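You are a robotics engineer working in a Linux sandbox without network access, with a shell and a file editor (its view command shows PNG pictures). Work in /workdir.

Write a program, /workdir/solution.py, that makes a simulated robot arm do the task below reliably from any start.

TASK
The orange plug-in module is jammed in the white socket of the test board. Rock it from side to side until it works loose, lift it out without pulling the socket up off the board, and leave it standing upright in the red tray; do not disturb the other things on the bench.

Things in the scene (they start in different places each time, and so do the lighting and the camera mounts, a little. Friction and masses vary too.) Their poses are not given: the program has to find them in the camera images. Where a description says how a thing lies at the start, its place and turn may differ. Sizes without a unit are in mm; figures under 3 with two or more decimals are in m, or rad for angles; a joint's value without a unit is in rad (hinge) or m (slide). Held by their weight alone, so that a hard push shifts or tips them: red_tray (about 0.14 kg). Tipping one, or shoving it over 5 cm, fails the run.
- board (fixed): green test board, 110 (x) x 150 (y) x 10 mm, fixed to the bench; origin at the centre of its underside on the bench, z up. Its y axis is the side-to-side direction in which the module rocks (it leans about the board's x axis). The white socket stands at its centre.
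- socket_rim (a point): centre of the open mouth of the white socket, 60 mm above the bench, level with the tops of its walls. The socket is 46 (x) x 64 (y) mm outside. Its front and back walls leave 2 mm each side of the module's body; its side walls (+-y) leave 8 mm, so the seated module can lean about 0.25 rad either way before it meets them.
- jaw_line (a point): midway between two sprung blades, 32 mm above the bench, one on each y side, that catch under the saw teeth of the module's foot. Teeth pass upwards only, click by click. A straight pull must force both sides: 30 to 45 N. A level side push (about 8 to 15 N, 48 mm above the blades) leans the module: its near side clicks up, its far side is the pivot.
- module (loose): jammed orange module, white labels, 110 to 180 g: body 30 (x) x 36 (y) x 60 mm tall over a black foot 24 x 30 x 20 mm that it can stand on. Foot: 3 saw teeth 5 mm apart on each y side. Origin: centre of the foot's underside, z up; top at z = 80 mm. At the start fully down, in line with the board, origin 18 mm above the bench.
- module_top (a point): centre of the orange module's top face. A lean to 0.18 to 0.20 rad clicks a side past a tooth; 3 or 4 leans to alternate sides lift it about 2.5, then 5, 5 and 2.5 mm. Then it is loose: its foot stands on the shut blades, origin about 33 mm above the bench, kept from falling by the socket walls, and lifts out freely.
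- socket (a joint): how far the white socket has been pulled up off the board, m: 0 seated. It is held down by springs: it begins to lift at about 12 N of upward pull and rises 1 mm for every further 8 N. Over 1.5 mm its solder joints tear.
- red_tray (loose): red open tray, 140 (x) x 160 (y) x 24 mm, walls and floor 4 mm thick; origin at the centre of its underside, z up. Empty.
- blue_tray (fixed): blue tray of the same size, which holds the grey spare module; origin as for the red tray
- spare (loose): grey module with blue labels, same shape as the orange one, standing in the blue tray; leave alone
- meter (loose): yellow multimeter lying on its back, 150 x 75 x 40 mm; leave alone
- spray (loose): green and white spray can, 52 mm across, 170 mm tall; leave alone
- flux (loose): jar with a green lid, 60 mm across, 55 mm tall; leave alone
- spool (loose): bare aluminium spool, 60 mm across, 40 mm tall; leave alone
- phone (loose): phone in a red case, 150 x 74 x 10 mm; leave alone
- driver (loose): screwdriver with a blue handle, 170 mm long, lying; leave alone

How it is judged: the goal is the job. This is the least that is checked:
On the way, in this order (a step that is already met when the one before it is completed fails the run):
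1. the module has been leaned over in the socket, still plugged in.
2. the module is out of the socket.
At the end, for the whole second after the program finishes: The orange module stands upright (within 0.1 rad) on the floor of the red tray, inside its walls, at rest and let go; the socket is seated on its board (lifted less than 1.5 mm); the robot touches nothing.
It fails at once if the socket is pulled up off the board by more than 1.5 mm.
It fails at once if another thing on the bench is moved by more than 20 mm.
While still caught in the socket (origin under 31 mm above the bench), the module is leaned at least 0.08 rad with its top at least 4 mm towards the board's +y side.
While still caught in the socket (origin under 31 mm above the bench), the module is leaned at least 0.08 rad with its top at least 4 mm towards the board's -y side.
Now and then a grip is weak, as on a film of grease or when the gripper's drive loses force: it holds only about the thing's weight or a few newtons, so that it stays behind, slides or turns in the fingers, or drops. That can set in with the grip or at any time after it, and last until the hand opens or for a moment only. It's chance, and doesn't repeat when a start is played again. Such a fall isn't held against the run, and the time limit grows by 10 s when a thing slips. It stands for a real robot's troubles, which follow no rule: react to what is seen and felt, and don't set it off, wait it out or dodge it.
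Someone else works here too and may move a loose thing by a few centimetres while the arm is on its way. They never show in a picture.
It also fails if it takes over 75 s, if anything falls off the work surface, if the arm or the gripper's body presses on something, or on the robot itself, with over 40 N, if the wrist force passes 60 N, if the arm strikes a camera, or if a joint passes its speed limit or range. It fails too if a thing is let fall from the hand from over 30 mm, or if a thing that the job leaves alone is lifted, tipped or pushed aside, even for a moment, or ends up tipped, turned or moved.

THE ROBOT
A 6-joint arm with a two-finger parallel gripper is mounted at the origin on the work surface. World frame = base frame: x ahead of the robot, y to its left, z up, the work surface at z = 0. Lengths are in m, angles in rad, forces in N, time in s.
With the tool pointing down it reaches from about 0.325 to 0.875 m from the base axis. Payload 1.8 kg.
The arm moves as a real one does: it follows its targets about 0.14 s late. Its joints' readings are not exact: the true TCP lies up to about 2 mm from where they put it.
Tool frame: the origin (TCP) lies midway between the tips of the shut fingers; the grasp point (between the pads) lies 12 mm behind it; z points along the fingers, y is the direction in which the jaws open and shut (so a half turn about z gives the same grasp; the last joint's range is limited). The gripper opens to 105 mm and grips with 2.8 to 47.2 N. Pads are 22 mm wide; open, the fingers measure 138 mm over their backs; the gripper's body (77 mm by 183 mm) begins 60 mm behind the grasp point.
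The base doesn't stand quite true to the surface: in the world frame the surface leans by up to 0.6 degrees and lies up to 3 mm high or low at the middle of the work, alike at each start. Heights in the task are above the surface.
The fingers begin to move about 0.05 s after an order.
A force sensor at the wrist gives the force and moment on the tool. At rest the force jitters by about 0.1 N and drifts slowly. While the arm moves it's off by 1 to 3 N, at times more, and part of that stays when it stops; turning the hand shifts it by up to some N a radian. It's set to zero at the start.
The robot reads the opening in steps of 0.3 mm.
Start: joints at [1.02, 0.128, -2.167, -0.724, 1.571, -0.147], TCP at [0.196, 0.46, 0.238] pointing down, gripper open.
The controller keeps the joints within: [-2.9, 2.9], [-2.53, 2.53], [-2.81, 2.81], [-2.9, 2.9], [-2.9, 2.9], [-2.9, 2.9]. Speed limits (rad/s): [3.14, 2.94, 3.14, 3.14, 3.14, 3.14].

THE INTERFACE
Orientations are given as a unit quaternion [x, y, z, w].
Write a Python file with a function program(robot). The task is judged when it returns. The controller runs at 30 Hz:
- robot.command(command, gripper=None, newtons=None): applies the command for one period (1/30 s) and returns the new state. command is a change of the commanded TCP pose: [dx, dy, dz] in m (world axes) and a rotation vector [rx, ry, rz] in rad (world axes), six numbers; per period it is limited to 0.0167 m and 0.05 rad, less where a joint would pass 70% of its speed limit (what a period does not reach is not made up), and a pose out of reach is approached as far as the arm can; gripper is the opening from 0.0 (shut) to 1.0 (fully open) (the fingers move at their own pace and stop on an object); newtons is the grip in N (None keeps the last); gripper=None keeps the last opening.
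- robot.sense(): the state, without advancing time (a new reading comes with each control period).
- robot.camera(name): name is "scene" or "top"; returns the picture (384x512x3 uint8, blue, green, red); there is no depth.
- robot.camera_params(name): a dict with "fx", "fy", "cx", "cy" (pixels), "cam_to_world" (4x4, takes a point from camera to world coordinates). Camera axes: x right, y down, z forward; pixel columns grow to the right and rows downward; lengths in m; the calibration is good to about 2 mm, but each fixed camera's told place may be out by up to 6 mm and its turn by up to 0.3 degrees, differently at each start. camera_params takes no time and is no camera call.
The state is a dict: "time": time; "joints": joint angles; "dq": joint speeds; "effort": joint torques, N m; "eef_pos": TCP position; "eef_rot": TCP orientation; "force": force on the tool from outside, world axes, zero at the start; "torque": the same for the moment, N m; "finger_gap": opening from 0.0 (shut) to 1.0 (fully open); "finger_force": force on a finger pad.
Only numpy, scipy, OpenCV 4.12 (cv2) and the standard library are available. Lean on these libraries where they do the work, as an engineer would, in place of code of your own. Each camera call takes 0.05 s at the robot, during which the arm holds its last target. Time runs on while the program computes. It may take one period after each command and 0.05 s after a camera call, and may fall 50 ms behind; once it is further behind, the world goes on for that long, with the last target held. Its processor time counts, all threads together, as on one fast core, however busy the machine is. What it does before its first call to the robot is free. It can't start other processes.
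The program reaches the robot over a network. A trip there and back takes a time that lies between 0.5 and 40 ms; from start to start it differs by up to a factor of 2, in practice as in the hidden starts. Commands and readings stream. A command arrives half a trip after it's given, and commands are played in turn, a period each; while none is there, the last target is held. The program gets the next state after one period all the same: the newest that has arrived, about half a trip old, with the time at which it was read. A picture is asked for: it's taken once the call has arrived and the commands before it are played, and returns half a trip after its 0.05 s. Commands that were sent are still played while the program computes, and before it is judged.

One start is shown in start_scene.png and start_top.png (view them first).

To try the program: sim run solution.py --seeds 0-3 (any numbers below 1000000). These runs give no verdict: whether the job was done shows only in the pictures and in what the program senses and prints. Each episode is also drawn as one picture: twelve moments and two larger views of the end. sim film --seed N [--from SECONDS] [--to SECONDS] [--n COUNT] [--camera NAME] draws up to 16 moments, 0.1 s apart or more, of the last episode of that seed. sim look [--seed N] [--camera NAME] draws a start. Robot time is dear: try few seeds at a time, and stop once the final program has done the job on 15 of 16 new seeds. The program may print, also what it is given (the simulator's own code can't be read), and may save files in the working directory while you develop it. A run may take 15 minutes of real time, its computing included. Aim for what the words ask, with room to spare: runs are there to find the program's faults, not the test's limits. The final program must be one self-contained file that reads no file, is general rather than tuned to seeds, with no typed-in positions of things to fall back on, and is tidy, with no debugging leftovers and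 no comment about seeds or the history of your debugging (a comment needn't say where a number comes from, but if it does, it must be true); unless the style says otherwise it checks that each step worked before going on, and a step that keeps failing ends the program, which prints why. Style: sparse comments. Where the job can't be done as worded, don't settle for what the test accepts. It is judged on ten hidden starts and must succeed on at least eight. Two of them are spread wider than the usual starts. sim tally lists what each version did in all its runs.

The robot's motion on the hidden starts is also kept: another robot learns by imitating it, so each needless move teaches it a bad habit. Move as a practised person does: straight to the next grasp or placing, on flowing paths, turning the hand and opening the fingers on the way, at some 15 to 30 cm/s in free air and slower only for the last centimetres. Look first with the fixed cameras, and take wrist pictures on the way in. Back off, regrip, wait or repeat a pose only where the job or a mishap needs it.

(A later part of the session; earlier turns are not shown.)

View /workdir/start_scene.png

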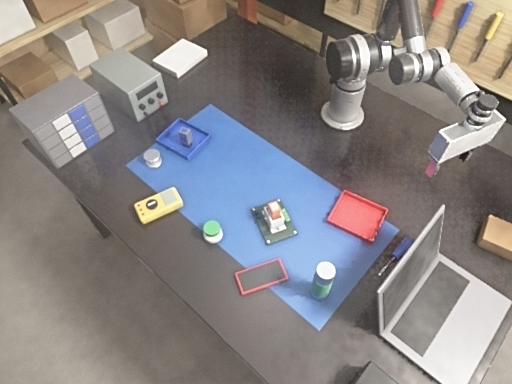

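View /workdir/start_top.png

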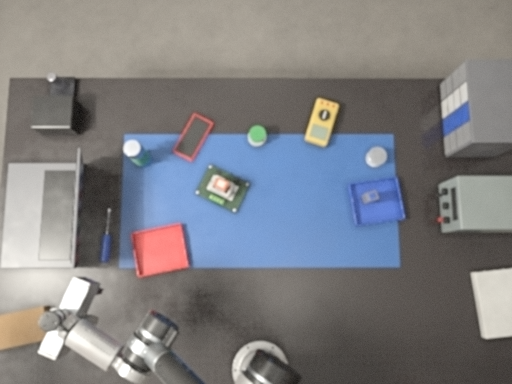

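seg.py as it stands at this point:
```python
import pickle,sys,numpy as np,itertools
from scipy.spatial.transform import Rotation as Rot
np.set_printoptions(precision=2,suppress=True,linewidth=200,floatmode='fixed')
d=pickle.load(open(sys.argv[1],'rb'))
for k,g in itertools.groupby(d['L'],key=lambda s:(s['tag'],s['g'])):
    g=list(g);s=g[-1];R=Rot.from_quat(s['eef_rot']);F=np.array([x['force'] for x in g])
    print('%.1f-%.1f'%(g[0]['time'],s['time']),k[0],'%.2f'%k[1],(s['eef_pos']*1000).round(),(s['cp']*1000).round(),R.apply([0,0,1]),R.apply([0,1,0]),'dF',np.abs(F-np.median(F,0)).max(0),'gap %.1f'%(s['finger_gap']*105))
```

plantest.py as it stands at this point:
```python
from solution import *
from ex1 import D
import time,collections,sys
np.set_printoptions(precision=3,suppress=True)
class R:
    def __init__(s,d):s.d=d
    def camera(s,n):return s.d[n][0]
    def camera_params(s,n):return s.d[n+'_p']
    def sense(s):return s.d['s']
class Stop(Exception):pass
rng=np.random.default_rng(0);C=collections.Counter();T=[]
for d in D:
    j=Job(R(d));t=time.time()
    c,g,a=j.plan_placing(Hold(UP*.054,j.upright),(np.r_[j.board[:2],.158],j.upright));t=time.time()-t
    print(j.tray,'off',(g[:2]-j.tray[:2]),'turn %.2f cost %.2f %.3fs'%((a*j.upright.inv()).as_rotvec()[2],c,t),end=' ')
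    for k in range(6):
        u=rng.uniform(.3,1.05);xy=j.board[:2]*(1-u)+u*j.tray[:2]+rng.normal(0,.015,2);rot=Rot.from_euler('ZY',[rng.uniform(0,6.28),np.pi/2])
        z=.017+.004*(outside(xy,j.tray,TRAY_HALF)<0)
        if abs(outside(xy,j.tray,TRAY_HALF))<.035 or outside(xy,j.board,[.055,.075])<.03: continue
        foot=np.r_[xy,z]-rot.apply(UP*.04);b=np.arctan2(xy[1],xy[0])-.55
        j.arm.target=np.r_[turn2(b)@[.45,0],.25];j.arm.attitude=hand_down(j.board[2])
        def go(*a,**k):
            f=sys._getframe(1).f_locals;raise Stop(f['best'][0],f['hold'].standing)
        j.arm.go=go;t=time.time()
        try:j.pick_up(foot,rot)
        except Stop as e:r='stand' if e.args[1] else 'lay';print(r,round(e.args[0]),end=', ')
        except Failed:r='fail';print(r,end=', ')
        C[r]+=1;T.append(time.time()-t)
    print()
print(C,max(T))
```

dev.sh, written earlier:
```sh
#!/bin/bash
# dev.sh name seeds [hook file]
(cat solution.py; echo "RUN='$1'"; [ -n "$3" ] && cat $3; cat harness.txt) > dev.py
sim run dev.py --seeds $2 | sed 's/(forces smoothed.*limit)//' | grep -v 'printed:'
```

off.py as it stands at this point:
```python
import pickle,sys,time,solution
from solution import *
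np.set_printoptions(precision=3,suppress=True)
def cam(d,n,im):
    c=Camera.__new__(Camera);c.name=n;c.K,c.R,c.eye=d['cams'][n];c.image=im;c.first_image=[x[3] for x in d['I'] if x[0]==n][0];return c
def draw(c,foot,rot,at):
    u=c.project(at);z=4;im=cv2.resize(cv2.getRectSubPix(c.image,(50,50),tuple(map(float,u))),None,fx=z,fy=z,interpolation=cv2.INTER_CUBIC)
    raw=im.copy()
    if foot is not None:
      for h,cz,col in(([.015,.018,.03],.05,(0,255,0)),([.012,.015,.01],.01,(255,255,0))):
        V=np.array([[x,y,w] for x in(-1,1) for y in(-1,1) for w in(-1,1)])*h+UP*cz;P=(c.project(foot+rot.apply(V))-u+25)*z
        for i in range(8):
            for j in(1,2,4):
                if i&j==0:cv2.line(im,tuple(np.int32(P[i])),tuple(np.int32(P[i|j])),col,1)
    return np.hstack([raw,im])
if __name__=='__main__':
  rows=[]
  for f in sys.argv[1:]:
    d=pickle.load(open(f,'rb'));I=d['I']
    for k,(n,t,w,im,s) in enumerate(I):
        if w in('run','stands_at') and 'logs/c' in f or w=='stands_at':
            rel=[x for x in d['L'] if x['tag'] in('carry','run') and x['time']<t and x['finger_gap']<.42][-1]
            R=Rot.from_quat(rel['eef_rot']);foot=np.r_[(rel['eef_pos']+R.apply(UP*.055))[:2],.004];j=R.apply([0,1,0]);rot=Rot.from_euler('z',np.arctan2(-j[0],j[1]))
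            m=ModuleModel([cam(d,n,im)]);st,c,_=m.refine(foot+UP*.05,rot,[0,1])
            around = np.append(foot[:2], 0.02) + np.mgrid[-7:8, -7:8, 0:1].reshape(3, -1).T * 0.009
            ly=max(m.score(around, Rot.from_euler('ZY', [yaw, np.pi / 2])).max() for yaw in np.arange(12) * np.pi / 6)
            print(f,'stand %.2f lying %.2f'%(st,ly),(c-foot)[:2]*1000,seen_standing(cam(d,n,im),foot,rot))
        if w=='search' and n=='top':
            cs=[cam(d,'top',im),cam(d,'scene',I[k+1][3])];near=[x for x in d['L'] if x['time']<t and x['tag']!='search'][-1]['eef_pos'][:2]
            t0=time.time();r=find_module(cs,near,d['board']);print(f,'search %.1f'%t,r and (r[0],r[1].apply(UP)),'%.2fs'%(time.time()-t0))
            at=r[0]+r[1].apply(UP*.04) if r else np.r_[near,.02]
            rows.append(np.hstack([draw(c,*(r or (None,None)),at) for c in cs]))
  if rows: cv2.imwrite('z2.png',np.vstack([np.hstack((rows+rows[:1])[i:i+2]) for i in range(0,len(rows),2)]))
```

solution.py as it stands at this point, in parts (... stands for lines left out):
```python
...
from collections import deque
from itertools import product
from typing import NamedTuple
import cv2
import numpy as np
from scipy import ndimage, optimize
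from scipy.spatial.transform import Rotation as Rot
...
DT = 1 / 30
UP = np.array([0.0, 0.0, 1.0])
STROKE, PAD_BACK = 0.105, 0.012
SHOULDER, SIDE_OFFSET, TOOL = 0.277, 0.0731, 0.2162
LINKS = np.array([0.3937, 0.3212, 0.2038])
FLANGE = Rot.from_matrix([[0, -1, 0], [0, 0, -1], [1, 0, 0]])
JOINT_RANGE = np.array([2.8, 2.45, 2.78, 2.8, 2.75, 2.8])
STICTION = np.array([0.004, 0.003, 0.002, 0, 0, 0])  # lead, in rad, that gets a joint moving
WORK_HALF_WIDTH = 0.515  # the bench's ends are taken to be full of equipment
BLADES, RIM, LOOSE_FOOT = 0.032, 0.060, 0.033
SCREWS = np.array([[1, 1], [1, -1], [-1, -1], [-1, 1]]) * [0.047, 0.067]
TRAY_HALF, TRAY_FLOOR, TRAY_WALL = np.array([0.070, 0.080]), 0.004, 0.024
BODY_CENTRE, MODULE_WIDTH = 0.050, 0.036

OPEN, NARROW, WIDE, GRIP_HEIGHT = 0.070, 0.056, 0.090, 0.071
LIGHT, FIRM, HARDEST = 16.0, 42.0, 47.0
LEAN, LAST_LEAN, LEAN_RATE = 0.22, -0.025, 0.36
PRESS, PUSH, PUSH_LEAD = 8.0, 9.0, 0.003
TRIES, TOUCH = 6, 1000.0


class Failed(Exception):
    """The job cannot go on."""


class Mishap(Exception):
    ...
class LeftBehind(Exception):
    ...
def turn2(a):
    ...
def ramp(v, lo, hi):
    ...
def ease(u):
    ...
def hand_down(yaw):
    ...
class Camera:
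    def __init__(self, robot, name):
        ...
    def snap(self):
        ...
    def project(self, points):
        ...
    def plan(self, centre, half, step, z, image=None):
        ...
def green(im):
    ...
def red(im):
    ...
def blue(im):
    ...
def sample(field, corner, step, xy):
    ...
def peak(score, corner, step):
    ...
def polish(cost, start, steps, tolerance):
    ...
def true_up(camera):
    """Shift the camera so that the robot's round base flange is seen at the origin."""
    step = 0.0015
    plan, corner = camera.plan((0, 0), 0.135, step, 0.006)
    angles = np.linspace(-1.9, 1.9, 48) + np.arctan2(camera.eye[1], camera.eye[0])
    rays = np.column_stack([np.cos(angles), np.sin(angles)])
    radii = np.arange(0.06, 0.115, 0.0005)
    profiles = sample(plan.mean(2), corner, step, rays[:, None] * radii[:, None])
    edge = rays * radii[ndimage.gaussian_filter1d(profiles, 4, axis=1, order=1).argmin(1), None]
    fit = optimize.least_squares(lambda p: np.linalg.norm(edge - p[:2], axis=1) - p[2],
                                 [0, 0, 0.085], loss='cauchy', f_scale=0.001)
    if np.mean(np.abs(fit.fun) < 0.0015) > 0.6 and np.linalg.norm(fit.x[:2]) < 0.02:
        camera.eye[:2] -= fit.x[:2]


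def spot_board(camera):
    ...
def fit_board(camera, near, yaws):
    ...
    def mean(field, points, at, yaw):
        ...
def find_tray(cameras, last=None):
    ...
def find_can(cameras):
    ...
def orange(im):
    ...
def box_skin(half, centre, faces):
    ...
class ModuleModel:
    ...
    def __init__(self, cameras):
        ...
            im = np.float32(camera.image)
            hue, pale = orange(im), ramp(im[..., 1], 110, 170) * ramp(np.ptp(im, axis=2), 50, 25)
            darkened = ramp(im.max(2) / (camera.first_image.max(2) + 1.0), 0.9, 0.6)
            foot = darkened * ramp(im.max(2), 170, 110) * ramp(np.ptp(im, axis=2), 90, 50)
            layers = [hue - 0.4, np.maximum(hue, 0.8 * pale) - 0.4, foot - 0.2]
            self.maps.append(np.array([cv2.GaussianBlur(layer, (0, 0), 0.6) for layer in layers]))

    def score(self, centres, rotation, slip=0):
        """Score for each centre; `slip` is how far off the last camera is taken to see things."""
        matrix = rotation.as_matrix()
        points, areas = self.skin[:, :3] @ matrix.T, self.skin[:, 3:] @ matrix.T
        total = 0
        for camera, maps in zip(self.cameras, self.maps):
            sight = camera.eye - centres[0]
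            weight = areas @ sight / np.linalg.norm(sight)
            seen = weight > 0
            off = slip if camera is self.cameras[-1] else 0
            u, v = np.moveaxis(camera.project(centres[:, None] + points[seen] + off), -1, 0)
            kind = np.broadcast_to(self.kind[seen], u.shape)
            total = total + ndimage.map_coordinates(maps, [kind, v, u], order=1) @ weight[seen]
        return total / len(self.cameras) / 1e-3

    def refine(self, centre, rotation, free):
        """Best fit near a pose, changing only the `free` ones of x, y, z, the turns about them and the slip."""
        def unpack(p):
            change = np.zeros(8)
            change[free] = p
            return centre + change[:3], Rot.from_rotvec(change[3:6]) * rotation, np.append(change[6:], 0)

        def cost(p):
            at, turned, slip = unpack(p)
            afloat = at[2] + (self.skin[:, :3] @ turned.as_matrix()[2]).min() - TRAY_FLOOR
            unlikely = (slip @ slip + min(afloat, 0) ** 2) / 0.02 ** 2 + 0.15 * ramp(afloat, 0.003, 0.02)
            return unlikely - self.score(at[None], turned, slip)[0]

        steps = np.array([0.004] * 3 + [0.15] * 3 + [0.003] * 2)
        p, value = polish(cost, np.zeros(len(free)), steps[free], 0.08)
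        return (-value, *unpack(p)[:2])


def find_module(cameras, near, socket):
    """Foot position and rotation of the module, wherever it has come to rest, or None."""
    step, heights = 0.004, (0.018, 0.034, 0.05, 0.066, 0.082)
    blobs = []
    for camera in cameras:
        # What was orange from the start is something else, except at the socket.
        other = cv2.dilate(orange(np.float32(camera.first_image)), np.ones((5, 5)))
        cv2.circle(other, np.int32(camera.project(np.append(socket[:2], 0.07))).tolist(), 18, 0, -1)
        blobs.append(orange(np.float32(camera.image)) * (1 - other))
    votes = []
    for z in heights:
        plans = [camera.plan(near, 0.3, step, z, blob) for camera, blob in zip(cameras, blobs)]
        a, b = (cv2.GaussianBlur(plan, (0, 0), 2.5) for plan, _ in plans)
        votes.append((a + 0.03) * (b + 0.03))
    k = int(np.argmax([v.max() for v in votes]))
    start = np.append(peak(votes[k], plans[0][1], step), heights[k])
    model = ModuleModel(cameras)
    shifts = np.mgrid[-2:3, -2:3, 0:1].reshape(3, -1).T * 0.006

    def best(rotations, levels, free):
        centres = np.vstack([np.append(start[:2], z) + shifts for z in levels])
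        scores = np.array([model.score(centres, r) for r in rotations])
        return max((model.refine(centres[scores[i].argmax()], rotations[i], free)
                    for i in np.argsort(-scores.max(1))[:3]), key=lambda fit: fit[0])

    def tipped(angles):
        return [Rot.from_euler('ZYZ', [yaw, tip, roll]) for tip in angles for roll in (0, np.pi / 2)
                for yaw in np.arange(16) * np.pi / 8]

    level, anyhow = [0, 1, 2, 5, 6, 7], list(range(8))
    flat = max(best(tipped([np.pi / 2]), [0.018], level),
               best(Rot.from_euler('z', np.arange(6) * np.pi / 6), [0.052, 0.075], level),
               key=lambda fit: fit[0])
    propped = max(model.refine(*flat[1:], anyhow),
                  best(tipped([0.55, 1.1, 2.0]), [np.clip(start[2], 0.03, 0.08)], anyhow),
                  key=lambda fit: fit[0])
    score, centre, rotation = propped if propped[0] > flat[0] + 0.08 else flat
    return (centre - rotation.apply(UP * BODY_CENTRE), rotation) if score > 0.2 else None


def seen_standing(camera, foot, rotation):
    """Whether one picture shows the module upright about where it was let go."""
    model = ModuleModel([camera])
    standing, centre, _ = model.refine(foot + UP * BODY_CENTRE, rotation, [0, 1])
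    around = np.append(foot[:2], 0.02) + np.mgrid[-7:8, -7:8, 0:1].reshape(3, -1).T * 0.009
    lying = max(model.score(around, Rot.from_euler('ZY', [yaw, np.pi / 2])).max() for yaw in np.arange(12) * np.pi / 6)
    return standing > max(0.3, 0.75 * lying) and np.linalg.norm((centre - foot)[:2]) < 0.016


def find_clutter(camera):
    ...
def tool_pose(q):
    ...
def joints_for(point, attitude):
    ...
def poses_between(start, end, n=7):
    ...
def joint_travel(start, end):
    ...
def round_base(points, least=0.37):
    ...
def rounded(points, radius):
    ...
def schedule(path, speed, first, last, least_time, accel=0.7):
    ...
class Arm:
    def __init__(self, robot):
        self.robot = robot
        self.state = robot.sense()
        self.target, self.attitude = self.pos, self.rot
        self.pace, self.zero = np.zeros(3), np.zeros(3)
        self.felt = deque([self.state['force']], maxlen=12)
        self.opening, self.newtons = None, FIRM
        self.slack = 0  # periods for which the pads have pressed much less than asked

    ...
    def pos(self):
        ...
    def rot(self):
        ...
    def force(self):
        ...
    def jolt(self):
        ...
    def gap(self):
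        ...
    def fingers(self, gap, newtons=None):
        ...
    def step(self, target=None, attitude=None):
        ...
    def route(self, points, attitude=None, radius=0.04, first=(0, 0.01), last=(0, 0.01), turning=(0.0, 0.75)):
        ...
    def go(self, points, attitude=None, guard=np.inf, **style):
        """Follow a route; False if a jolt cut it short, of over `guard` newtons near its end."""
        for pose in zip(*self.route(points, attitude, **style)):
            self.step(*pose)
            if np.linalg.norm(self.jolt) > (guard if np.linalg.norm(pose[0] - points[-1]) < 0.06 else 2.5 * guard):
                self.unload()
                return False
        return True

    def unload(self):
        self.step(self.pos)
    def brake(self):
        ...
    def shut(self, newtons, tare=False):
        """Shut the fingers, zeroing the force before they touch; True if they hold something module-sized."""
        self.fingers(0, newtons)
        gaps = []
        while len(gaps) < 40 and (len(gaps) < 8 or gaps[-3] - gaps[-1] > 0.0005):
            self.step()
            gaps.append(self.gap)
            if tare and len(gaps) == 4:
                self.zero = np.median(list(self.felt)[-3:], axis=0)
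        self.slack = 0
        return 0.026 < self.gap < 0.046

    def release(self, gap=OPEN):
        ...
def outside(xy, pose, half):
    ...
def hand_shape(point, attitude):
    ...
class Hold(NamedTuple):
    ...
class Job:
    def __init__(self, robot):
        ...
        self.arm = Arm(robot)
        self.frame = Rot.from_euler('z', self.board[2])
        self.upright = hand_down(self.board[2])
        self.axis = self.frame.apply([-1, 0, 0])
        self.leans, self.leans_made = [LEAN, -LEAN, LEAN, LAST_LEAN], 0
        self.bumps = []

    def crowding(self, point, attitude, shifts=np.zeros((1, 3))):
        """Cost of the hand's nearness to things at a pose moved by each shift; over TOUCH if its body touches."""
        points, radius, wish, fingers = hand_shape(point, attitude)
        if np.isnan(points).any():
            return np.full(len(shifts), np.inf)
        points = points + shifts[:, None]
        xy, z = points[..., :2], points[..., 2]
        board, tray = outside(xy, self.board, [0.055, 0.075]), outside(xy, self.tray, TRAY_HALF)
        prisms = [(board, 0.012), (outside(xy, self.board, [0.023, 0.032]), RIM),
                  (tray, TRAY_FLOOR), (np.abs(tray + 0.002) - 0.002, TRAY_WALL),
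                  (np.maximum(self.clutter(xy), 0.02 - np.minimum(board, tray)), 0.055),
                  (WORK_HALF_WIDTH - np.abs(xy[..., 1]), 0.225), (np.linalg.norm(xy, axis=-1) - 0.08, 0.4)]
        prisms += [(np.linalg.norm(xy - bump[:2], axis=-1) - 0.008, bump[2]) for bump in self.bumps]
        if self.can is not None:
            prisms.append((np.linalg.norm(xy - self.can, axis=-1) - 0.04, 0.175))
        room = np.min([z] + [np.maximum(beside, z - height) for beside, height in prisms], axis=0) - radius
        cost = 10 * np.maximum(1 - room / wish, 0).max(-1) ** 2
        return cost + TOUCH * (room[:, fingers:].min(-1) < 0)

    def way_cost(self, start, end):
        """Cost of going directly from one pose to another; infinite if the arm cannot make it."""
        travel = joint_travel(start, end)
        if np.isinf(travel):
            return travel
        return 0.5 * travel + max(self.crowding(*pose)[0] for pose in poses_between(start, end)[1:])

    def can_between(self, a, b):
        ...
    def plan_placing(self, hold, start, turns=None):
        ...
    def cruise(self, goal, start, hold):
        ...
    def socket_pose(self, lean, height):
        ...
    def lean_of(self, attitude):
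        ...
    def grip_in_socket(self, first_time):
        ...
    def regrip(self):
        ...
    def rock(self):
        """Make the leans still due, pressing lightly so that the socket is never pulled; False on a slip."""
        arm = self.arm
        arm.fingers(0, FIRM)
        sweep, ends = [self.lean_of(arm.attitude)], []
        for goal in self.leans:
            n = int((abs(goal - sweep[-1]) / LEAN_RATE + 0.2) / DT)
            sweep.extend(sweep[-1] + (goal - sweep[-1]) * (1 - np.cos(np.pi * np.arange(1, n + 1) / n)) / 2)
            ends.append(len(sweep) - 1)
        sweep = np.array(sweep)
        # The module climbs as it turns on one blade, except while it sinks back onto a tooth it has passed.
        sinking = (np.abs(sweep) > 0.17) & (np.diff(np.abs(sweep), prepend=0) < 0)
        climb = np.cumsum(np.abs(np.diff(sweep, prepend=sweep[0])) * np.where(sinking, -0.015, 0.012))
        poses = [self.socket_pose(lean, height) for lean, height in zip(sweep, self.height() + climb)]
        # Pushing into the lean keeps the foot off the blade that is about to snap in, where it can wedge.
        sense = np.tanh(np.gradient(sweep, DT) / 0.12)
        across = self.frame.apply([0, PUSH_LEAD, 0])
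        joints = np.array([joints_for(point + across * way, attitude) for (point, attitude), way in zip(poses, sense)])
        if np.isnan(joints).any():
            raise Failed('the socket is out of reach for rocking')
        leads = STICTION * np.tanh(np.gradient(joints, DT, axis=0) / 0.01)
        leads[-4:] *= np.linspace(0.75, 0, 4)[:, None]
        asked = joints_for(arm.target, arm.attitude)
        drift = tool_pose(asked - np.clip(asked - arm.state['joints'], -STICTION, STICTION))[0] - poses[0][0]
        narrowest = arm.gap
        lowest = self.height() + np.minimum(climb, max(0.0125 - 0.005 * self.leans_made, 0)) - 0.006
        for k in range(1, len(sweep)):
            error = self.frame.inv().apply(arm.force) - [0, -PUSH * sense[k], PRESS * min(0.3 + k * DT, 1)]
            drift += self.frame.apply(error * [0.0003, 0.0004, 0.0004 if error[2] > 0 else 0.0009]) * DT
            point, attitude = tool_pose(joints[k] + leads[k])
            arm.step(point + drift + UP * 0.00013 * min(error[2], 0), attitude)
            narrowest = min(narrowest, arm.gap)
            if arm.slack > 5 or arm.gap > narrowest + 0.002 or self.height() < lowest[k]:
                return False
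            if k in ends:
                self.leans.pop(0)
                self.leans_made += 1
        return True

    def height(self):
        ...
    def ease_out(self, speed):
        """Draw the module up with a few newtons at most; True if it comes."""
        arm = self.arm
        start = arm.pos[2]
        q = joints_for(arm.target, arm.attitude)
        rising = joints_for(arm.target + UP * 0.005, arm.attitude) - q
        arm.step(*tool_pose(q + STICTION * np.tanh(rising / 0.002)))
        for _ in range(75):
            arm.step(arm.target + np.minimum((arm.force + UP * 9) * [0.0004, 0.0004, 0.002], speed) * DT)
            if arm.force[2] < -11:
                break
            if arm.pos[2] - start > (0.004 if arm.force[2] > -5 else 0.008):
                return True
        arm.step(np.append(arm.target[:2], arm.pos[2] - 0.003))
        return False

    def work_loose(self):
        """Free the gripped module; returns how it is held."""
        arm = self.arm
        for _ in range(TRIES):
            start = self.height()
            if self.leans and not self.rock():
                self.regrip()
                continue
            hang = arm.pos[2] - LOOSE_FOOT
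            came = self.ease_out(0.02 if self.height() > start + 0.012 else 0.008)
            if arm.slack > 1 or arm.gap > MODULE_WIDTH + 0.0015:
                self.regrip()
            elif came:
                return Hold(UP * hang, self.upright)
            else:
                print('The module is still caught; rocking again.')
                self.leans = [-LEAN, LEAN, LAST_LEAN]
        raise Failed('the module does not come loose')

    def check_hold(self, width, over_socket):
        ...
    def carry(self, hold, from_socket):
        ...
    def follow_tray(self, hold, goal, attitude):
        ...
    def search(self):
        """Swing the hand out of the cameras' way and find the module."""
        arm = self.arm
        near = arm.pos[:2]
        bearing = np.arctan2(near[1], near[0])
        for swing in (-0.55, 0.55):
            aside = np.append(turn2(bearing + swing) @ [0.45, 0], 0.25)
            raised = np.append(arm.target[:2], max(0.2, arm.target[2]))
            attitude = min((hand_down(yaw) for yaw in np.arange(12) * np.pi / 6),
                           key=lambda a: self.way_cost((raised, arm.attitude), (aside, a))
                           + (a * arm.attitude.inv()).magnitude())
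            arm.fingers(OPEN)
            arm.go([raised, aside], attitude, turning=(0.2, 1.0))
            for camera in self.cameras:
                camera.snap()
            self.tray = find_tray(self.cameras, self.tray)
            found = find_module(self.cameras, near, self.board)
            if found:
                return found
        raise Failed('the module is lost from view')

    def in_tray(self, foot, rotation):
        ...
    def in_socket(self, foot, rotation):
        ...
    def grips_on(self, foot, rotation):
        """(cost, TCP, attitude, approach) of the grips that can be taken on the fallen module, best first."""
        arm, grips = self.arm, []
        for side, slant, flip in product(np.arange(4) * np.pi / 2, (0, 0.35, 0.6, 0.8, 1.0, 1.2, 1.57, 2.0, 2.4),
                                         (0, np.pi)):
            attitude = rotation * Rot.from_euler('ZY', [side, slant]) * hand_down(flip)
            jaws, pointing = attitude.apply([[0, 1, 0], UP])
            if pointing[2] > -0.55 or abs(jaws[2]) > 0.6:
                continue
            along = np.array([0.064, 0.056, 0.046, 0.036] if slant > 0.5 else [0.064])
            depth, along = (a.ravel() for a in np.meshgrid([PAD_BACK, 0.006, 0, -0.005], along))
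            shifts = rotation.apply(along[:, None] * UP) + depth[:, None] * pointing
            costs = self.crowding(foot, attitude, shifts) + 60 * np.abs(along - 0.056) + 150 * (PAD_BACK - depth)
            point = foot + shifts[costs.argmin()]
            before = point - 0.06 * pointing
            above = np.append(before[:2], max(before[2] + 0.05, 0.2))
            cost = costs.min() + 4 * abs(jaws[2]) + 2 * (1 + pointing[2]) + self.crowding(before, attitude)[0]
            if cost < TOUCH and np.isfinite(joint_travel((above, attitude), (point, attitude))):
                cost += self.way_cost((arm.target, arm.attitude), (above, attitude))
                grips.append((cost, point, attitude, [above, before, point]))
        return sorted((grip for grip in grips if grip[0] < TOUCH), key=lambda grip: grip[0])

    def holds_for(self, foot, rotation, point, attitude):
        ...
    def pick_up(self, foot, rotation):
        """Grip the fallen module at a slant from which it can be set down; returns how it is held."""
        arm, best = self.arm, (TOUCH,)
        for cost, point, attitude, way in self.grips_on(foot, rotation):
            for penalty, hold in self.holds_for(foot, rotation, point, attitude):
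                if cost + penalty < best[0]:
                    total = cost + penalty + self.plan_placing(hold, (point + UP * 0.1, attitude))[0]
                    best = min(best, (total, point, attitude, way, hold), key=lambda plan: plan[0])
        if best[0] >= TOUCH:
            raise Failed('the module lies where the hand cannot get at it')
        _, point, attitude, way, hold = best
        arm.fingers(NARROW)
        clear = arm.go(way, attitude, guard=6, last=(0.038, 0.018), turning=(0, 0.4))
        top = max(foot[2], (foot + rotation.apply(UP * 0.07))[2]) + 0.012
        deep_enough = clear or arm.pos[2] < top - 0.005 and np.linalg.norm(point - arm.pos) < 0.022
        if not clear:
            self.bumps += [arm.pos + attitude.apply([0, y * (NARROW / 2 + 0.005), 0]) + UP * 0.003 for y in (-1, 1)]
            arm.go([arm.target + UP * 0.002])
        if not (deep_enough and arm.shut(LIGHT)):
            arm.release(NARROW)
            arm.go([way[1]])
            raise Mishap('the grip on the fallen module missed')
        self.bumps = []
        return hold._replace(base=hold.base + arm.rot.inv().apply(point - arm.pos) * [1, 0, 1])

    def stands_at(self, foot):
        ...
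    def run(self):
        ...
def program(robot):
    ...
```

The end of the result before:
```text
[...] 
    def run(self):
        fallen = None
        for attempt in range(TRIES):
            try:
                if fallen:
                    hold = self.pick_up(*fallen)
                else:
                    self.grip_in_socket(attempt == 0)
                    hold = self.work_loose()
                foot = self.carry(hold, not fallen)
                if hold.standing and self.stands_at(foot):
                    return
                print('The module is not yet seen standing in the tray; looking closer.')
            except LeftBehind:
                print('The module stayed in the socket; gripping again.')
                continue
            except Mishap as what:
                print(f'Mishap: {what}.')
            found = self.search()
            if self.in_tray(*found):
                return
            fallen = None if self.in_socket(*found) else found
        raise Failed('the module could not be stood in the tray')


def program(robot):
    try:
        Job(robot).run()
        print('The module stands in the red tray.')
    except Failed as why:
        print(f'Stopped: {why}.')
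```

```bash
cd /workdir; python3 - <<'E'
s=open('solution.py').read()
def rep(a,b):
    global s
    assert s.count(a)==1,(a,s.count(a))
    s=s.replace(a,b)
rep('''"""Draw the module up with a few newtons at most; True if it comes."""''','''"""Draw the module up with a few newtons at most; returns 'free', 'caught' or 'slipped'."""''')
rep('''            if arm.force[2] < -11:
                break
''','''            if arm.slack > 1 or arm.gap > MODULE_WIDTH + 0.0015:
                return 'slipped'
            if arm.force[2] < -11:
                break
''')
rep('''                return True
        arm.step(np.append(arm.target[:2], arm.pos[2] - 0.003))
        return False
''','''                return 'free'
        arm.step(np.append(arm.target[:2], arm.pos[2] - 0.003))
        return 'caught'
''')
rep('''            came = self.ease_out(0.02 if self.height() > start + 0.012 else 0.008)
            if arm.slack > 1 or arm.gap > MODULE_WIDTH + 0.0015:
                self.regrip()
            elif came:
                return Hold(UP * hang, self.upright)
''','''            outcome = self.ease_out(0.02 if self.height() > start + 0.012 else 0.008)
            if outcome == 'free':
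                return Hold(UP * hang, self.upright)
            if outcome == 'slipped':
                self.regrip()
''')
rep("        self.slack = 0\n        return 0.026","        self.slack = 0\n        return 0.026")
rep("def score(self, centres, rotation, slip=0)","def score(self, centres, rotation, bias=0)")
s=s.replace("`slip` is how far","`bias` is how far").replace("off = slip if","off = bias if").replace("and the slip.","and the bias.").replace("at, turned, slip =","at, turned, bias =").replace("(slip @ slip +","(bias @ bias +").replace("turned, slip)[0]","turned, bias)[0]")
open('solution.py','w').write(s)
E
cat > left.txt <<'E'
_n={'k':0}
def hook(s,tag,c,g,n):
    j=s.job
    if tag=='carry' and _n['k']<1:
        b=round(j.board[0]*1000)
        if j.arm.pos[2]>(.098 if b%2 else .122): _n['k']=1;_n['on']=1
    if _n.get('on'):
        if j.arm.pos[2]>.118 and _n['on']>4: _n['on']=0
        else: _n['on']+=1; return c,.38,n
    return c,g,n
E
cat > few.txt <<'E'
_n={'k':0}
def hook(s,tag,c,g,n):
    j=s.job
    if not _n['k']: _n['k']=1;j.leans=[LEAN,-LEAN,LAST_LEAN][::2]
    return c,g,n
E
./dev.sh l 16-18 left.txt | grep -v drawn; ./dev.sh m 19 few.txt | grep -v drawn;  ./dev.sh n 11 drop.txt | grep -v drawn; ./dev.sh n 16 drop.txt | grep -v drawn; python3 plot.py logs/l_* logs/m_*
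```

View /workdir/z1.png

```text
seed 16: ran (19.57 s, 0.19 s of it while the program computed)
  peaks : {'wrist_N': 27.5, 'joint_speed': 0.27}; upsets: ['red_tray was moved 20 mm at 0.8 s']
    The module stayed in the socket; gripping again.
    The grip slipped in the socket; taking a new hold.
    The module stands in the red tray.
    rise 14.5 carry Fz max 17.2 logs/l_530_55.pkl board [ 0.53   0.055 -0.159] tray [0.38  0.304 0.13 ] pull 5.0 press 27.5 side 10.4
seed 17: ran (21.46 s, 0.2 s of it while the program computed)
  peaks : {'wrist_N': 21.79, 'joint_speed': 0.35}
    The module stayed in the socket; gripping again.
    The grip slipped in the socket; taking a new hold.
    The grip slipped in the socket; taking a new hold.
    The grip slipped in the socket; taking a new hold.
    The module stands in the red tray.
    rise 14.4 carry Fz max 19.0 logs/l_557_43.pkl board [ 0.557  0.043 -0.132] tray [0.376 0.232 0.03 ] pull 9.3 press 22.3 side 12.1
seed 18: ran (18.32 s, 0.19 s of it while the program computed)
  peaks : {'wrist_N': 22.51, 'joint_speed': 0.23}; upsets: ['red_tray was moved 35 mm at 13.8 s']
    The module stayed in the socket; gripping again.
    The module stands in the red tray.
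    rise 13.2 carry Fz max 11.9 logs/l_465_-11.pkl board [ 0.465 -0.011 -0.415] tray [0.548 0.404 0.13 ] pull 4.1 press 22.3 side 15.1
3 run
seed 19: ran (14.87 s, 0.18 s of it while the program computed)
  peaks : {'wrist_N': 25.88, 'joint_speed': 0.38}
    The module is still caught; rocking again.
    The module stands in the red tray.
    rise 14.4 carry Fz max 22.1 logs/m_489_55.pkl board [ 0.489  0.055 -0.435] tray [0.352 0.22  0.03 ] pull 13.3 press 25.6 side 13.1
1 run
seed 11: ran (50.53 s, 2.93 s of it while the program computed)
  peaks : {'wrist_N': 27.42, 'joint_speed': 0.39}
    Mishap: the module slipped out of the fingers.
    Mishap: the grip on the fallen module missed.
    Mishap: the grip on the fallen module missed.
    Mishap: the grip on the fallen module missed.
    Mishap: the grip on the fallen module missed.
    Mishap: the grip on the fallen module missed.
    Stopped: the module could not be stood in the tray.
    rise 14.4 carry Fz max 0.8 logs/n_514_-106.pkl board [ 0.514 -0.106 -0.465] tray [0.4  0.4  0.03] pull 4.1 press 24.4 side 12.5
1 run
seed 16: ran (70.63 s, 3.01 s of it while the program computed)
  peaks : {'wrist_N': 27.5, 'joint_speed': 0.55}; upsets: ['red_tray was moved 20 mm at 0.8 s']
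    Mishap: the module slipped out of the fingers.
    The module is not yet seen standing in the tray; looking closer.
    Mishap: the grip on the fallen module missed.
    The module is not yet seen standing in the tray; looking closer.
    The module is not yet seen standing in the tray; looking closer.
    The module stands in the red tray.
    rise 14.5 carry Fz max 21.2 logs/n_530_55.pkl board [ 0.53   0.055 -0.159] tray [0.38  0.304 0.13 ] pull 5.0 press 27.5 side 10.4
1 run
```

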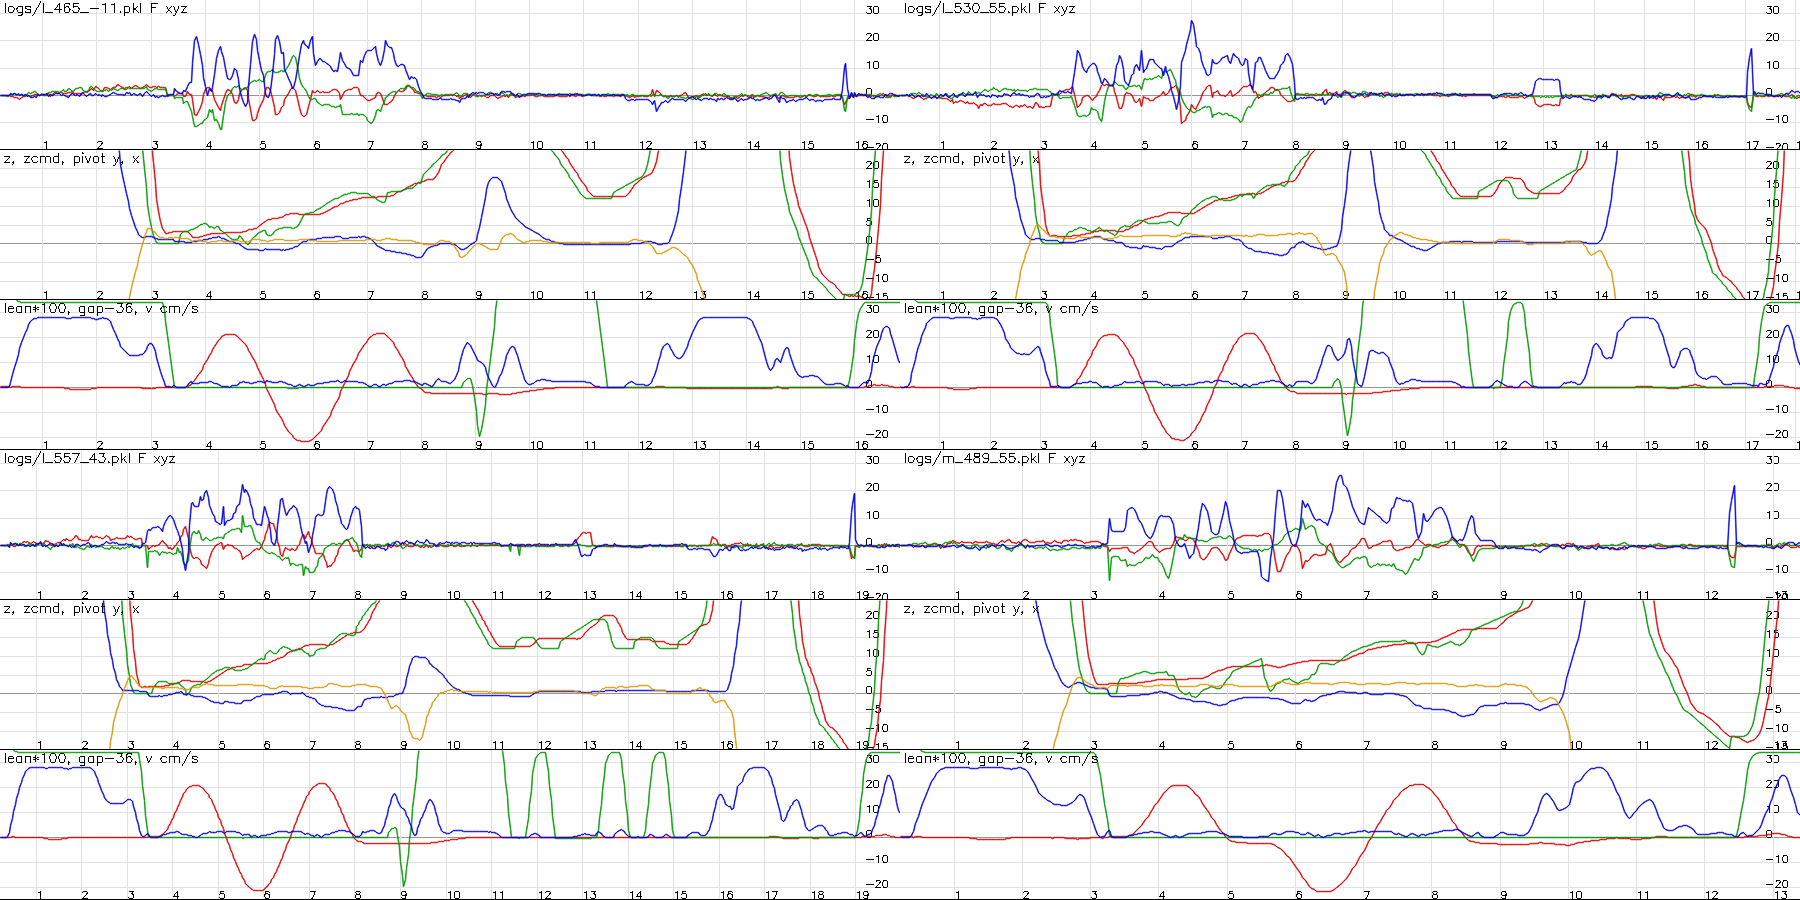

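```bash
cd /workdir; python3 - <<'E'
import pickle
for f,a,b in(('l_557_43',11.2,15),('l_530_55',11.5,12.4)):
  print([(s['tag'][:2],round(s['finger_force']),round(s['finger_gap']*105)) for s in pickle.load(open('logs/%s.pkl'%f,'rb'))['L'] if a<s['time']<b and s['g']==0 and s['finger_gap']<.4])
E
python3 seg.py logs/n_530* | grep -v search| tail -n +8; python3 off.py logs/n_530* logs/n_514* | grep search
```

View /workdir/z2.png

```text
[('gr', 1, 40), ('gr', 41, 36), ('gr', 41, 36), ('gr', 41, 36), ('ea', 41, 36), ('ea', 41, 36), ('ea', 42, 36), ('ea', 19, 36), ('ea', 16, 36), ('re', 0, 39), ('re', 42, 36), ('re', 42, 36), ('re', 42, 36), ('ea', 42, 36), ('ea', 42, 36), ('ea', 42, 36), ('ea', 42, 36), ('ea', 42, 36), ('ea', 42, 36), ('ea', 42, 36), ('ea', 42, 36), ('ea', 42, 36), ('ea', 42, 36), ('ea', 42, 36), ('ea', 42, 36), ('ea', 42, 36), ('ea', 42, 36), ('ea', 42, 36), ('ea', 42, 36), ('ea', 42, 36), ('ea', 42, 36), ('ea', 42, 36), ('ea', 42, 36), ('ea', 42, 36), ('ea', 19, 36), ('ea', 12, 36), ('re', 0, 39), ('re', 42, 36), ('re', 42, 36), ('re', 42, 36), ('ea', 42, 36), ('ea', 42, 36), ('ea', 42, 36), ('ea', 15, 36), ('ea', 11, 36), ('re', 0, 39)]
[('gr', 0, 38), ('gr', 42, 36), ('gr', 42, 36), ('gr', 42, 36), ('ea', 42, 36), ('ea', 42, 36), ('ea', 42, 36), ('ea', 42, 36), ('ea', 42, 36), ('ea', 42, 36), ('ea', 42, 36), ('ea', 42, 36), ('ea', 42, 36), ('ea', 42, 36), ('ea', 22, 36), ('ea', 19, 36)]
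9.8-9.8 check_hold 0.00 [405.00 232.00 142.00] [392.00 251.00 141.00] [-0.00  0.01 -1.00] [-0.16 -0.99 -0.01] dF [0.36 0.39 0.46] gap 11.1
12.3-16.4 pick_up 0.53 [366.00 176.00  11.00] [366.00 176.00   9.00] [ 0.00 -0.00 -1.00] [-0.28 -0.96  0.00] dF [1.10 2.00 1.29] gap 55.9
16.4-16.7 pick_up 0.00 [366.00 176.00  10.00] [366.00 176.00   9.00] [ 0.00 -0.00 -1.00] [-0.28 -0.96  0.00] dF [0.43 1.59 0.28] gap 30.0
16.8-20.8 carry 0.00 [368.00 307.00  13.00] [368.00 307.00  13.00] [ 0.00  0.00 -1.00] [ 0.92 -0.39 -0.00] dF [ 9.36  6.99 20.44] gap 30.0
20.8-21.8 carry 0.53 [367.00 306.00 110.00] [368.00 307.00 113.00] [ 0.00  0.00 -1.00] [ 0.92 -0.39  0.00] dF [11.31  6.18 20.73] gap 55.9
24.4-28.5 pick_up 0.53 [352.00 277.00  69.00] [352.00 271.00  70.00] [ 0.15  0.34 -0.93] [ 0.92 -0.38  0.01] dF [ 3.12  5.43 10.09] gap 55.9
31.4-35.6 pick_up 0.53 [367.00 308.00  22.00] [367.00 308.00  20.00] [ 0.21  0.50 -0.84] [ 0.92 -0.39  0.00] dF [0.95 2.22 2.53] gap 55.9
35.6-35.9 pick_up 0.00 [367.00 308.00  21.00] [367.00 308.00  20.00] [ 0.21  0.50 -0.84] [ 0.92 -0.39  0.00] dF [0.45 1.48 2.12] gap 30.0
35.9-41.3 carry 0.00 [368.00 305.00  42.00] [368.00 305.00  42.00] [ 0.67 -0.51 -0.54] [0.61 0.79 0.00] dF [ 3.70  2.88 10.32] gap 30.0
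41.3-42.4 carry 0.53 [338.00 336.00 118.00] [335.00 331.00 119.00] [ 0.67 -0.51 -0.54] [0.61 0.79 0.01] dF [ 3.90  2.65 11.03] gap 55.9
45.1-49.5 pick_up 0.53 [350.00 303.00  27.00] [349.00 302.00  25.00] [-0.56 -0.43 -0.71] [ 0.69 -0.72 -0.10] dF [4.17 1.78 3.92] gap 55.9
49.5-49.7 pick_up 0.00 [350.00 303.00  26.00] [349.00 302.00  25.00] [-0.56 -0.43 -0.71] [ 0.69 -0.72 -0.10] dF [0.32 0.79 0.91] gap 36.1
49.8-55.0 carry 0.00 [385.00 290.00  17.00] [385.00 289.00  17.00] [-0.00 -0.00 -1.00] [-0.92 -0.39  0.00] dF [5.66 4.01 6.72] gap 36.1
55.1-56.0 carry 0.53 [386.00 290.00 115.00] [385.00 289.00 117.00] [ 0.01  0.00 -1.00] [-0.92 -0.39 -0.01] dF [ 8.15  0.78 11.08] gap 55.9
58.7-63.1 pick_up 0.53 [371.00 328.00  15.00] [371.00 327.00  13.00] [ 0.12 -0.34 -0.93] [-0.94 -0.33  0.00] dF [1.28 0.97 1.51] gap 55.9
63.2-63.4 pick_up 0.00 [371.00 328.00  14.00] [371.00 327.00  13.00] [ 0.12 -0.34 -0.93] [-0.94 -0.33  0.00] dF [1.35 0.16 0.69] gap 35.8
63.4-68.0 carry 0.00 [379.00 309.00  59.00] [378.00 309.00  59.00] [-0.52  0.77 -0.36] [-0.83 -0.56 -0.00] dF [ 1.47  4.03 15.17] gap 35.8
68.0-69.1 carry 0.53 [404.00 271.00 122.00] [405.00 270.00 127.00] [-0.53  0.77 -0.36] [-0.83 -0.56  0.00] dF [ 0.95  3.84 16.26] gap 55.9
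logs/n_530_55.pkl search 11.8 (array([0.4  , 0.166, 0.021]), array([-0.96 ,  0.281,  0.   ])) 0.38s
logs/n_530_55.pkl search 23.8 (array([0.381, 0.341, 0.02 ]), array([-0.389, -0.921,  0.   ])) 0.34s
logs/n_530_55.pkl search 30.6 (array([0.381, 0.341, 0.02 ]), array([-0.387, -0.922,  0.   ])) 0.33s
logs/n_530_55.pkl search 44.5 (array([0.33 , 0.277, 0.073]), array([ 0.462,  0.545, -0.7  ])) 0.42s
logs/n_530_55.pkl search 58.1 (array([0.389, 0.277, 0.019]), array([-0.332,  0.943,  0.   ])) 0.36s
logs/n_514_-106.pkl search 13.3 (array([0.374, 0.369, 0.019]), array([-0.266,  0.964,  0.   ])) 0.38s
logs/n_514_-106.pkl search 21.6 (array([0.375, 0.369, 0.019]), array([-0.271,  0.963,  0.   ])) 0.39s
logs/n_514_-106.pkl search 29.4 (array([0.376, 0.369, 0.019]), array([-0.291,  0.957,  0.   ])) 0.37s
logs/n_514_-106.pkl search 35.8 (array([0.376, 0.369, 0.019]), array([-0.29 ,  0.957,  0.   ])) 0.36s
logs/n_514_-106.pkl search 42.2 (array([0.375, 0.369, 0.019]), array([-0.282,  0.959,  0.   ])) 0.38s
logs/n_514_-106.pkl search 48.7 (array([0.376, 0.369, 0.019]), array([-0.278,  0.961,  0.   ])) 0.38s
```

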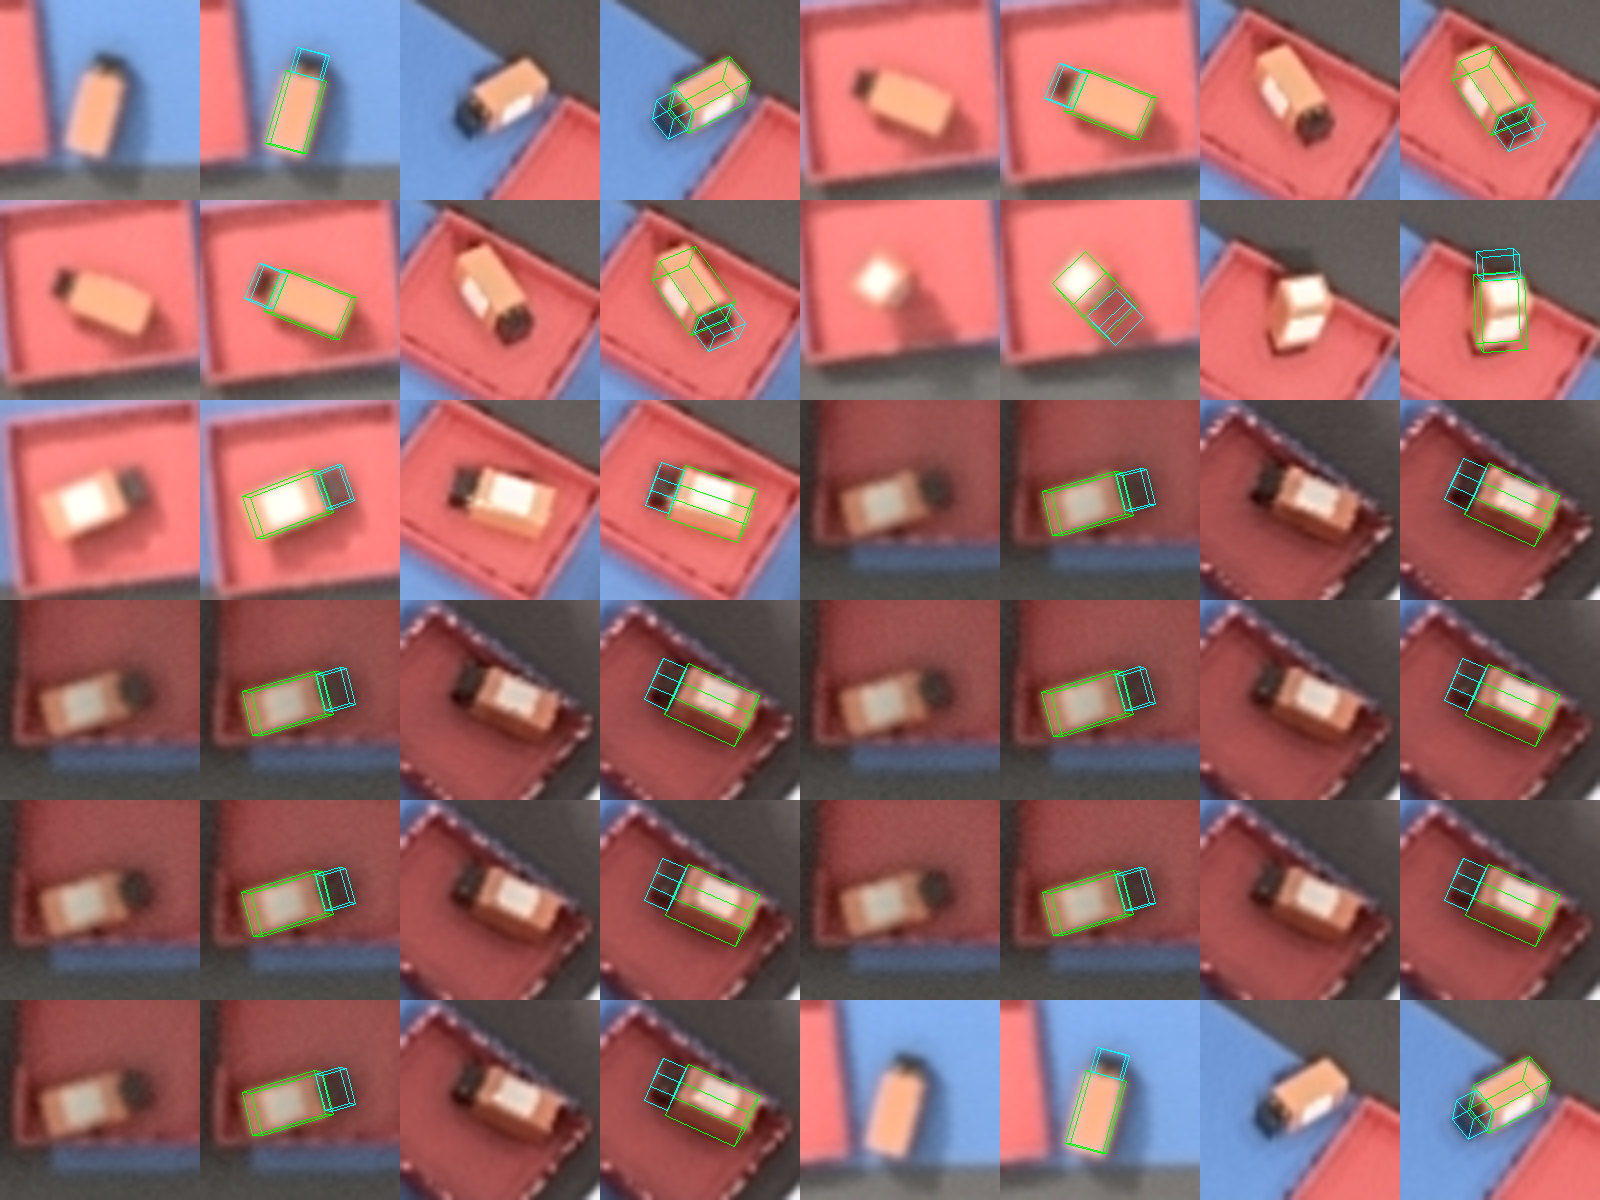

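```bash
cd /workdir; python3 - <<'E'
s=open('solution.py').read()
def rep(a,b):
    global s
    assert s.count(a)==1,(a,s.count(a))
    s=s.replace(a,b)
rep("def find_module(cameras, near, socket):","def find_module(cameras, near, socket, room):")
rep("    score, centre, rotation = propped if propped[0] > flat[0] + 0.08 else flat\n",
"""    points = propped[1] + propped[2].apply(model.skin[:, :3])
    supported = room(points[points[:, 2] > points[:, 2].min() + 0.005], floors=False).min() < 0.007
    score, centre, rotation = propped if supported and propped[0] > flat[0] + 0.08 else flat
""")
rep("find_module(self.cameras, near, self.board)","find_module(self.cameras, near, self.board, self.room)")
i=s.index("    def crowding");j=s.index("    def way_cost")
s=s[:i]+'''    def room(self, points, floors=True):
        """Distance from each point to the nearest known thing."""
        xy, z = points[..., :2], points[..., 2]
        board, tray = outside(xy, self.board, [0.055, 0.075]), outside(xy, self.tray, TRAY_HALF)
        prisms = [(board, 0.012), (outside(xy, self.board, [0.023, 0.032]), RIM),
                  (np.abs(tray + 0.002) - 0.002, TRAY_WALL),
                  (np.maximum(self.clutter(xy), 0.02 - np.minimum(board, tray)), 0.055),
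                  (WORK_HALF_WIDTH - np.abs(xy[..., 1]), 0.225), (np.linalg.norm(xy, axis=-1) - 0.08, 0.4)]
        prisms += [(np.linalg.norm(xy - bump[:2], axis=-1) - 0.008, bump[2]) for bump in self.bumps]
        if floors:
            prisms += [(-np.inf, 0), (tray, TRAY_FLOOR)]
        if self.can is not None:
            prisms.append((np.linalg.norm(xy - self.can, axis=-1) - 0.04, 0.175))
        return np.min([np.maximum(beside, z - height) for beside, height in prisms], axis=0)

    def crowding(self, point, attitude, shifts=np.zeros((1, 3))):
        """Cost of the hand's nearness to things at a pose moved by each shift; over TOUCH if its body touches."""
        points, radius, wish, fingers = hand_shape(point, attitude)
        if np.isnan(points).any():
            return np.full(len(shifts), np.inf)
        room = self.room(points + shifts[:, None]) - radius
        return 10 * np.maximum(1 - room / wish, 0).max(-1) ** 2 + TOUCH * (room[:, fingers:].min(-1) < 0)

'''+s[j:]
rep("    standing, centre, _ = model.refine(foot + UP * BODY_CENTRE, rotation, [0, 1])\n",
"""    standing, centre, _ = max((model.refine(foot + UP * BODY_CENTRE, rotation * Rot.from_euler('z', turn), [0, 1])
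                               for turn in (0, np.pi / 2)), key=lambda fit: fit[0])
""")
rep("[:2]) < 0.016","[:2]) < 0.02")
rep("""            costs = self.crowding(foot, attitude, shifts) + 60 * np.abs(along - 0.056) + 150 * (PAD_BACK - depth)
""","""            way_in = shifts - np.arange(4)[:, None, None] * 0.008 * pointing
            costs = self.crowding(foot, attitude, way_in.reshape(-1, 3)).reshape(4, -1).max(0)
            costs += 60 * np.abs(along - 0.056) + 150 * (PAD_BACK - depth)
""")
rep("[2]) + 0.012\n","[2]) + 0.016\n")
rep("deep_enough = clear or arm.pos[2] < top - 0.005 and np.linalg.norm(point - arm.pos) < 0.022","deep_enough = clear or (arm.pos[2] < top - 0.005 and np.linalg.norm(point - arm.pos) < 0.025)")
rep("TRIES, TOUCH = 6,","TRIES, TOUCH = 7,")
open('solution.py','w').write(s)
o=open('off.py').read().replace("r=find_module(cs,near,d['board'])","j=Job.__new__(Job);j.board,j.tray,j.can,j.bumps=d['board'],find_tray(cs,d['tray']),d['can'],[];c0=cam(d,'top',cs[0].first_image);j.clutter=find_clutter(c0);r=find_module(cs,near,d['board'],j.room)")
open('off.py','w').write(o)
E
python3 off.py logs/n_530* logs/f_530* logs/d_533* | grep search; python3 plantest.py | tail -1; ./dev.sh o 11 drop.txt | grep -v drawn; ./dev.sh o 16-19 drop.txt | grep -v drawn
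```

```text
logs/n_530_55.pkl search 11.8 (array([0.4  , 0.166, 0.021]), array([-0.96 ,  0.281,  0.   ])) 0.40s
logs/n_530_55.pkl search 23.8 (array([0.381, 0.341, 0.02 ]), array([-0.389, -0.921,  0.   ])) 0.36s
logs/n_530_55.pkl search 30.6 (array([0.381, 0.341, 0.02 ]), array([-0.387, -0.922,  0.   ])) 0.36s
logs/n_530_55.pkl search 44.5 (array([0.299, 0.276, 0.022]), array([0.853, 0.521, 0.   ])) 0.43s
logs/n_530_55.pkl search 58.1 (array([0.389, 0.277, 0.019]), array([-0.332,  0.943,  0.   ])) 0.38s
logs/f_530_55.pkl search 12.8 (array([0.424, 0.206, 0.046]), array([-0.256,  0.925, -0.281])) 0.36s
logs/f_530_55.pkl search 26.5 (array([0.371, 0.298, 0.022]), array([-0.464,  0.886,  0.   ])) 0.35s
logs/f_530_55.pkl search 37.8 (array([0.37 , 0.297, 0.022]), array([-0.346,  0.938,  0.   ])) 0.34s
logs/f_530_55.pkl search 49.1 (array([0.378, 0.298, 0.021]), array([-0.263,  0.965,  0.   ])) 0.36s
logs/d_533_-13.pkl search 12.9 (array([0.557, 0.232, 0.015]), array([ 0.847, -0.241,  0.474])) 0.36s
Counter({'stand': 49, 'lay': 5}) 0.3735206127166748
seed 11: ran (44.13 s, 1.74 s of it while the program computed)
  peaks : {'wrist_N': 26.02, 'joint_speed': 0.52}
    Mishap: the module slipped out of the fingers.
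    The module is not yet seen standing in the tray; looking closer.
    The module is not yet seen standing in the tray; looking closer.
    The module stands in the red tray.
    rise 14.4 carry Fz max 22.1 logs/o_514_-106.pkl board [ 0.514 -0.106 -0.465] tray [0.396 0.4   0.03 ] pull 4.9 press 24.6 side 11.3
1 run
seed 16: ran (47.03 s, 2.3 s of it while the program computed)
  peaks : {'wrist_N': 30.8, 'joint_speed': 0.52}; upsets: ['red_tray was moved 20 mm at 0.8 s']
    Mishap: the module slipped out of the fingers.
    The module is not yet seen standing in the tray; looking closer.
    Mishap: the grip on the fallen module missed.
    The module is not yet seen standing in the tray; looking closer.
    The module stands in the red tray.
    rise 12.0 carry Fz max 13.3 logs/o_530_55.pkl board [ 0.53   0.055 -0.159] tray [0.368 0.304 0.13 ] pull 5.0 press 27.5 side 13.9
seed 17: ran (14.52 s, 0.53 s of it while the program computed)
  peaks : {'wrist_N': 21.79, 'joint_speed': 0.34}
    Mishap: the module slipped out of the fingers.
    The module stands in the red tray.
    rise 14.4 carry Fz max 1.7 logs/o_557_43.pkl board [ 0.557  0.043 -0.132] tray [0.364 0.228 0.03 ] pull 9.3 press 22.3 side 12.1
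seed 18: ran (26.66 s, 0.74 s of it while the program computed)
  peaks : {'wrist_N': 30.0, 'joint_speed': 0.41}; upsets: ['red_tray was moved 35 mm at 10.0 s']
    Mishap: the module slipped out of the fingers.
    The module stands in the red tray.
    rise 14.7 carry Fz max 18.1 logs/o_465_-11.pkl board [ 0.465 -0.011 -0.415] tray [0.544 0.404 0.13 ] pull 2.5 press 28.9 side 13.5
seed 19: ran (23.75 s, 0.69 s of it while the program computed)
  peaks : {'wrist_N': 26.68, 'joint_speed': 0.53}
    Mishap: the module slipped out of the fingers.
    The module stands in the red tray.
    rise 14.3 carry Fz max 9.5 logs/o_489_55.pkl board [ 0.489  0.055 -0.435] tray [ 0.344  0.224 -0.07 ] pull 4.9 press 26.6 side 12.2
4 run
```

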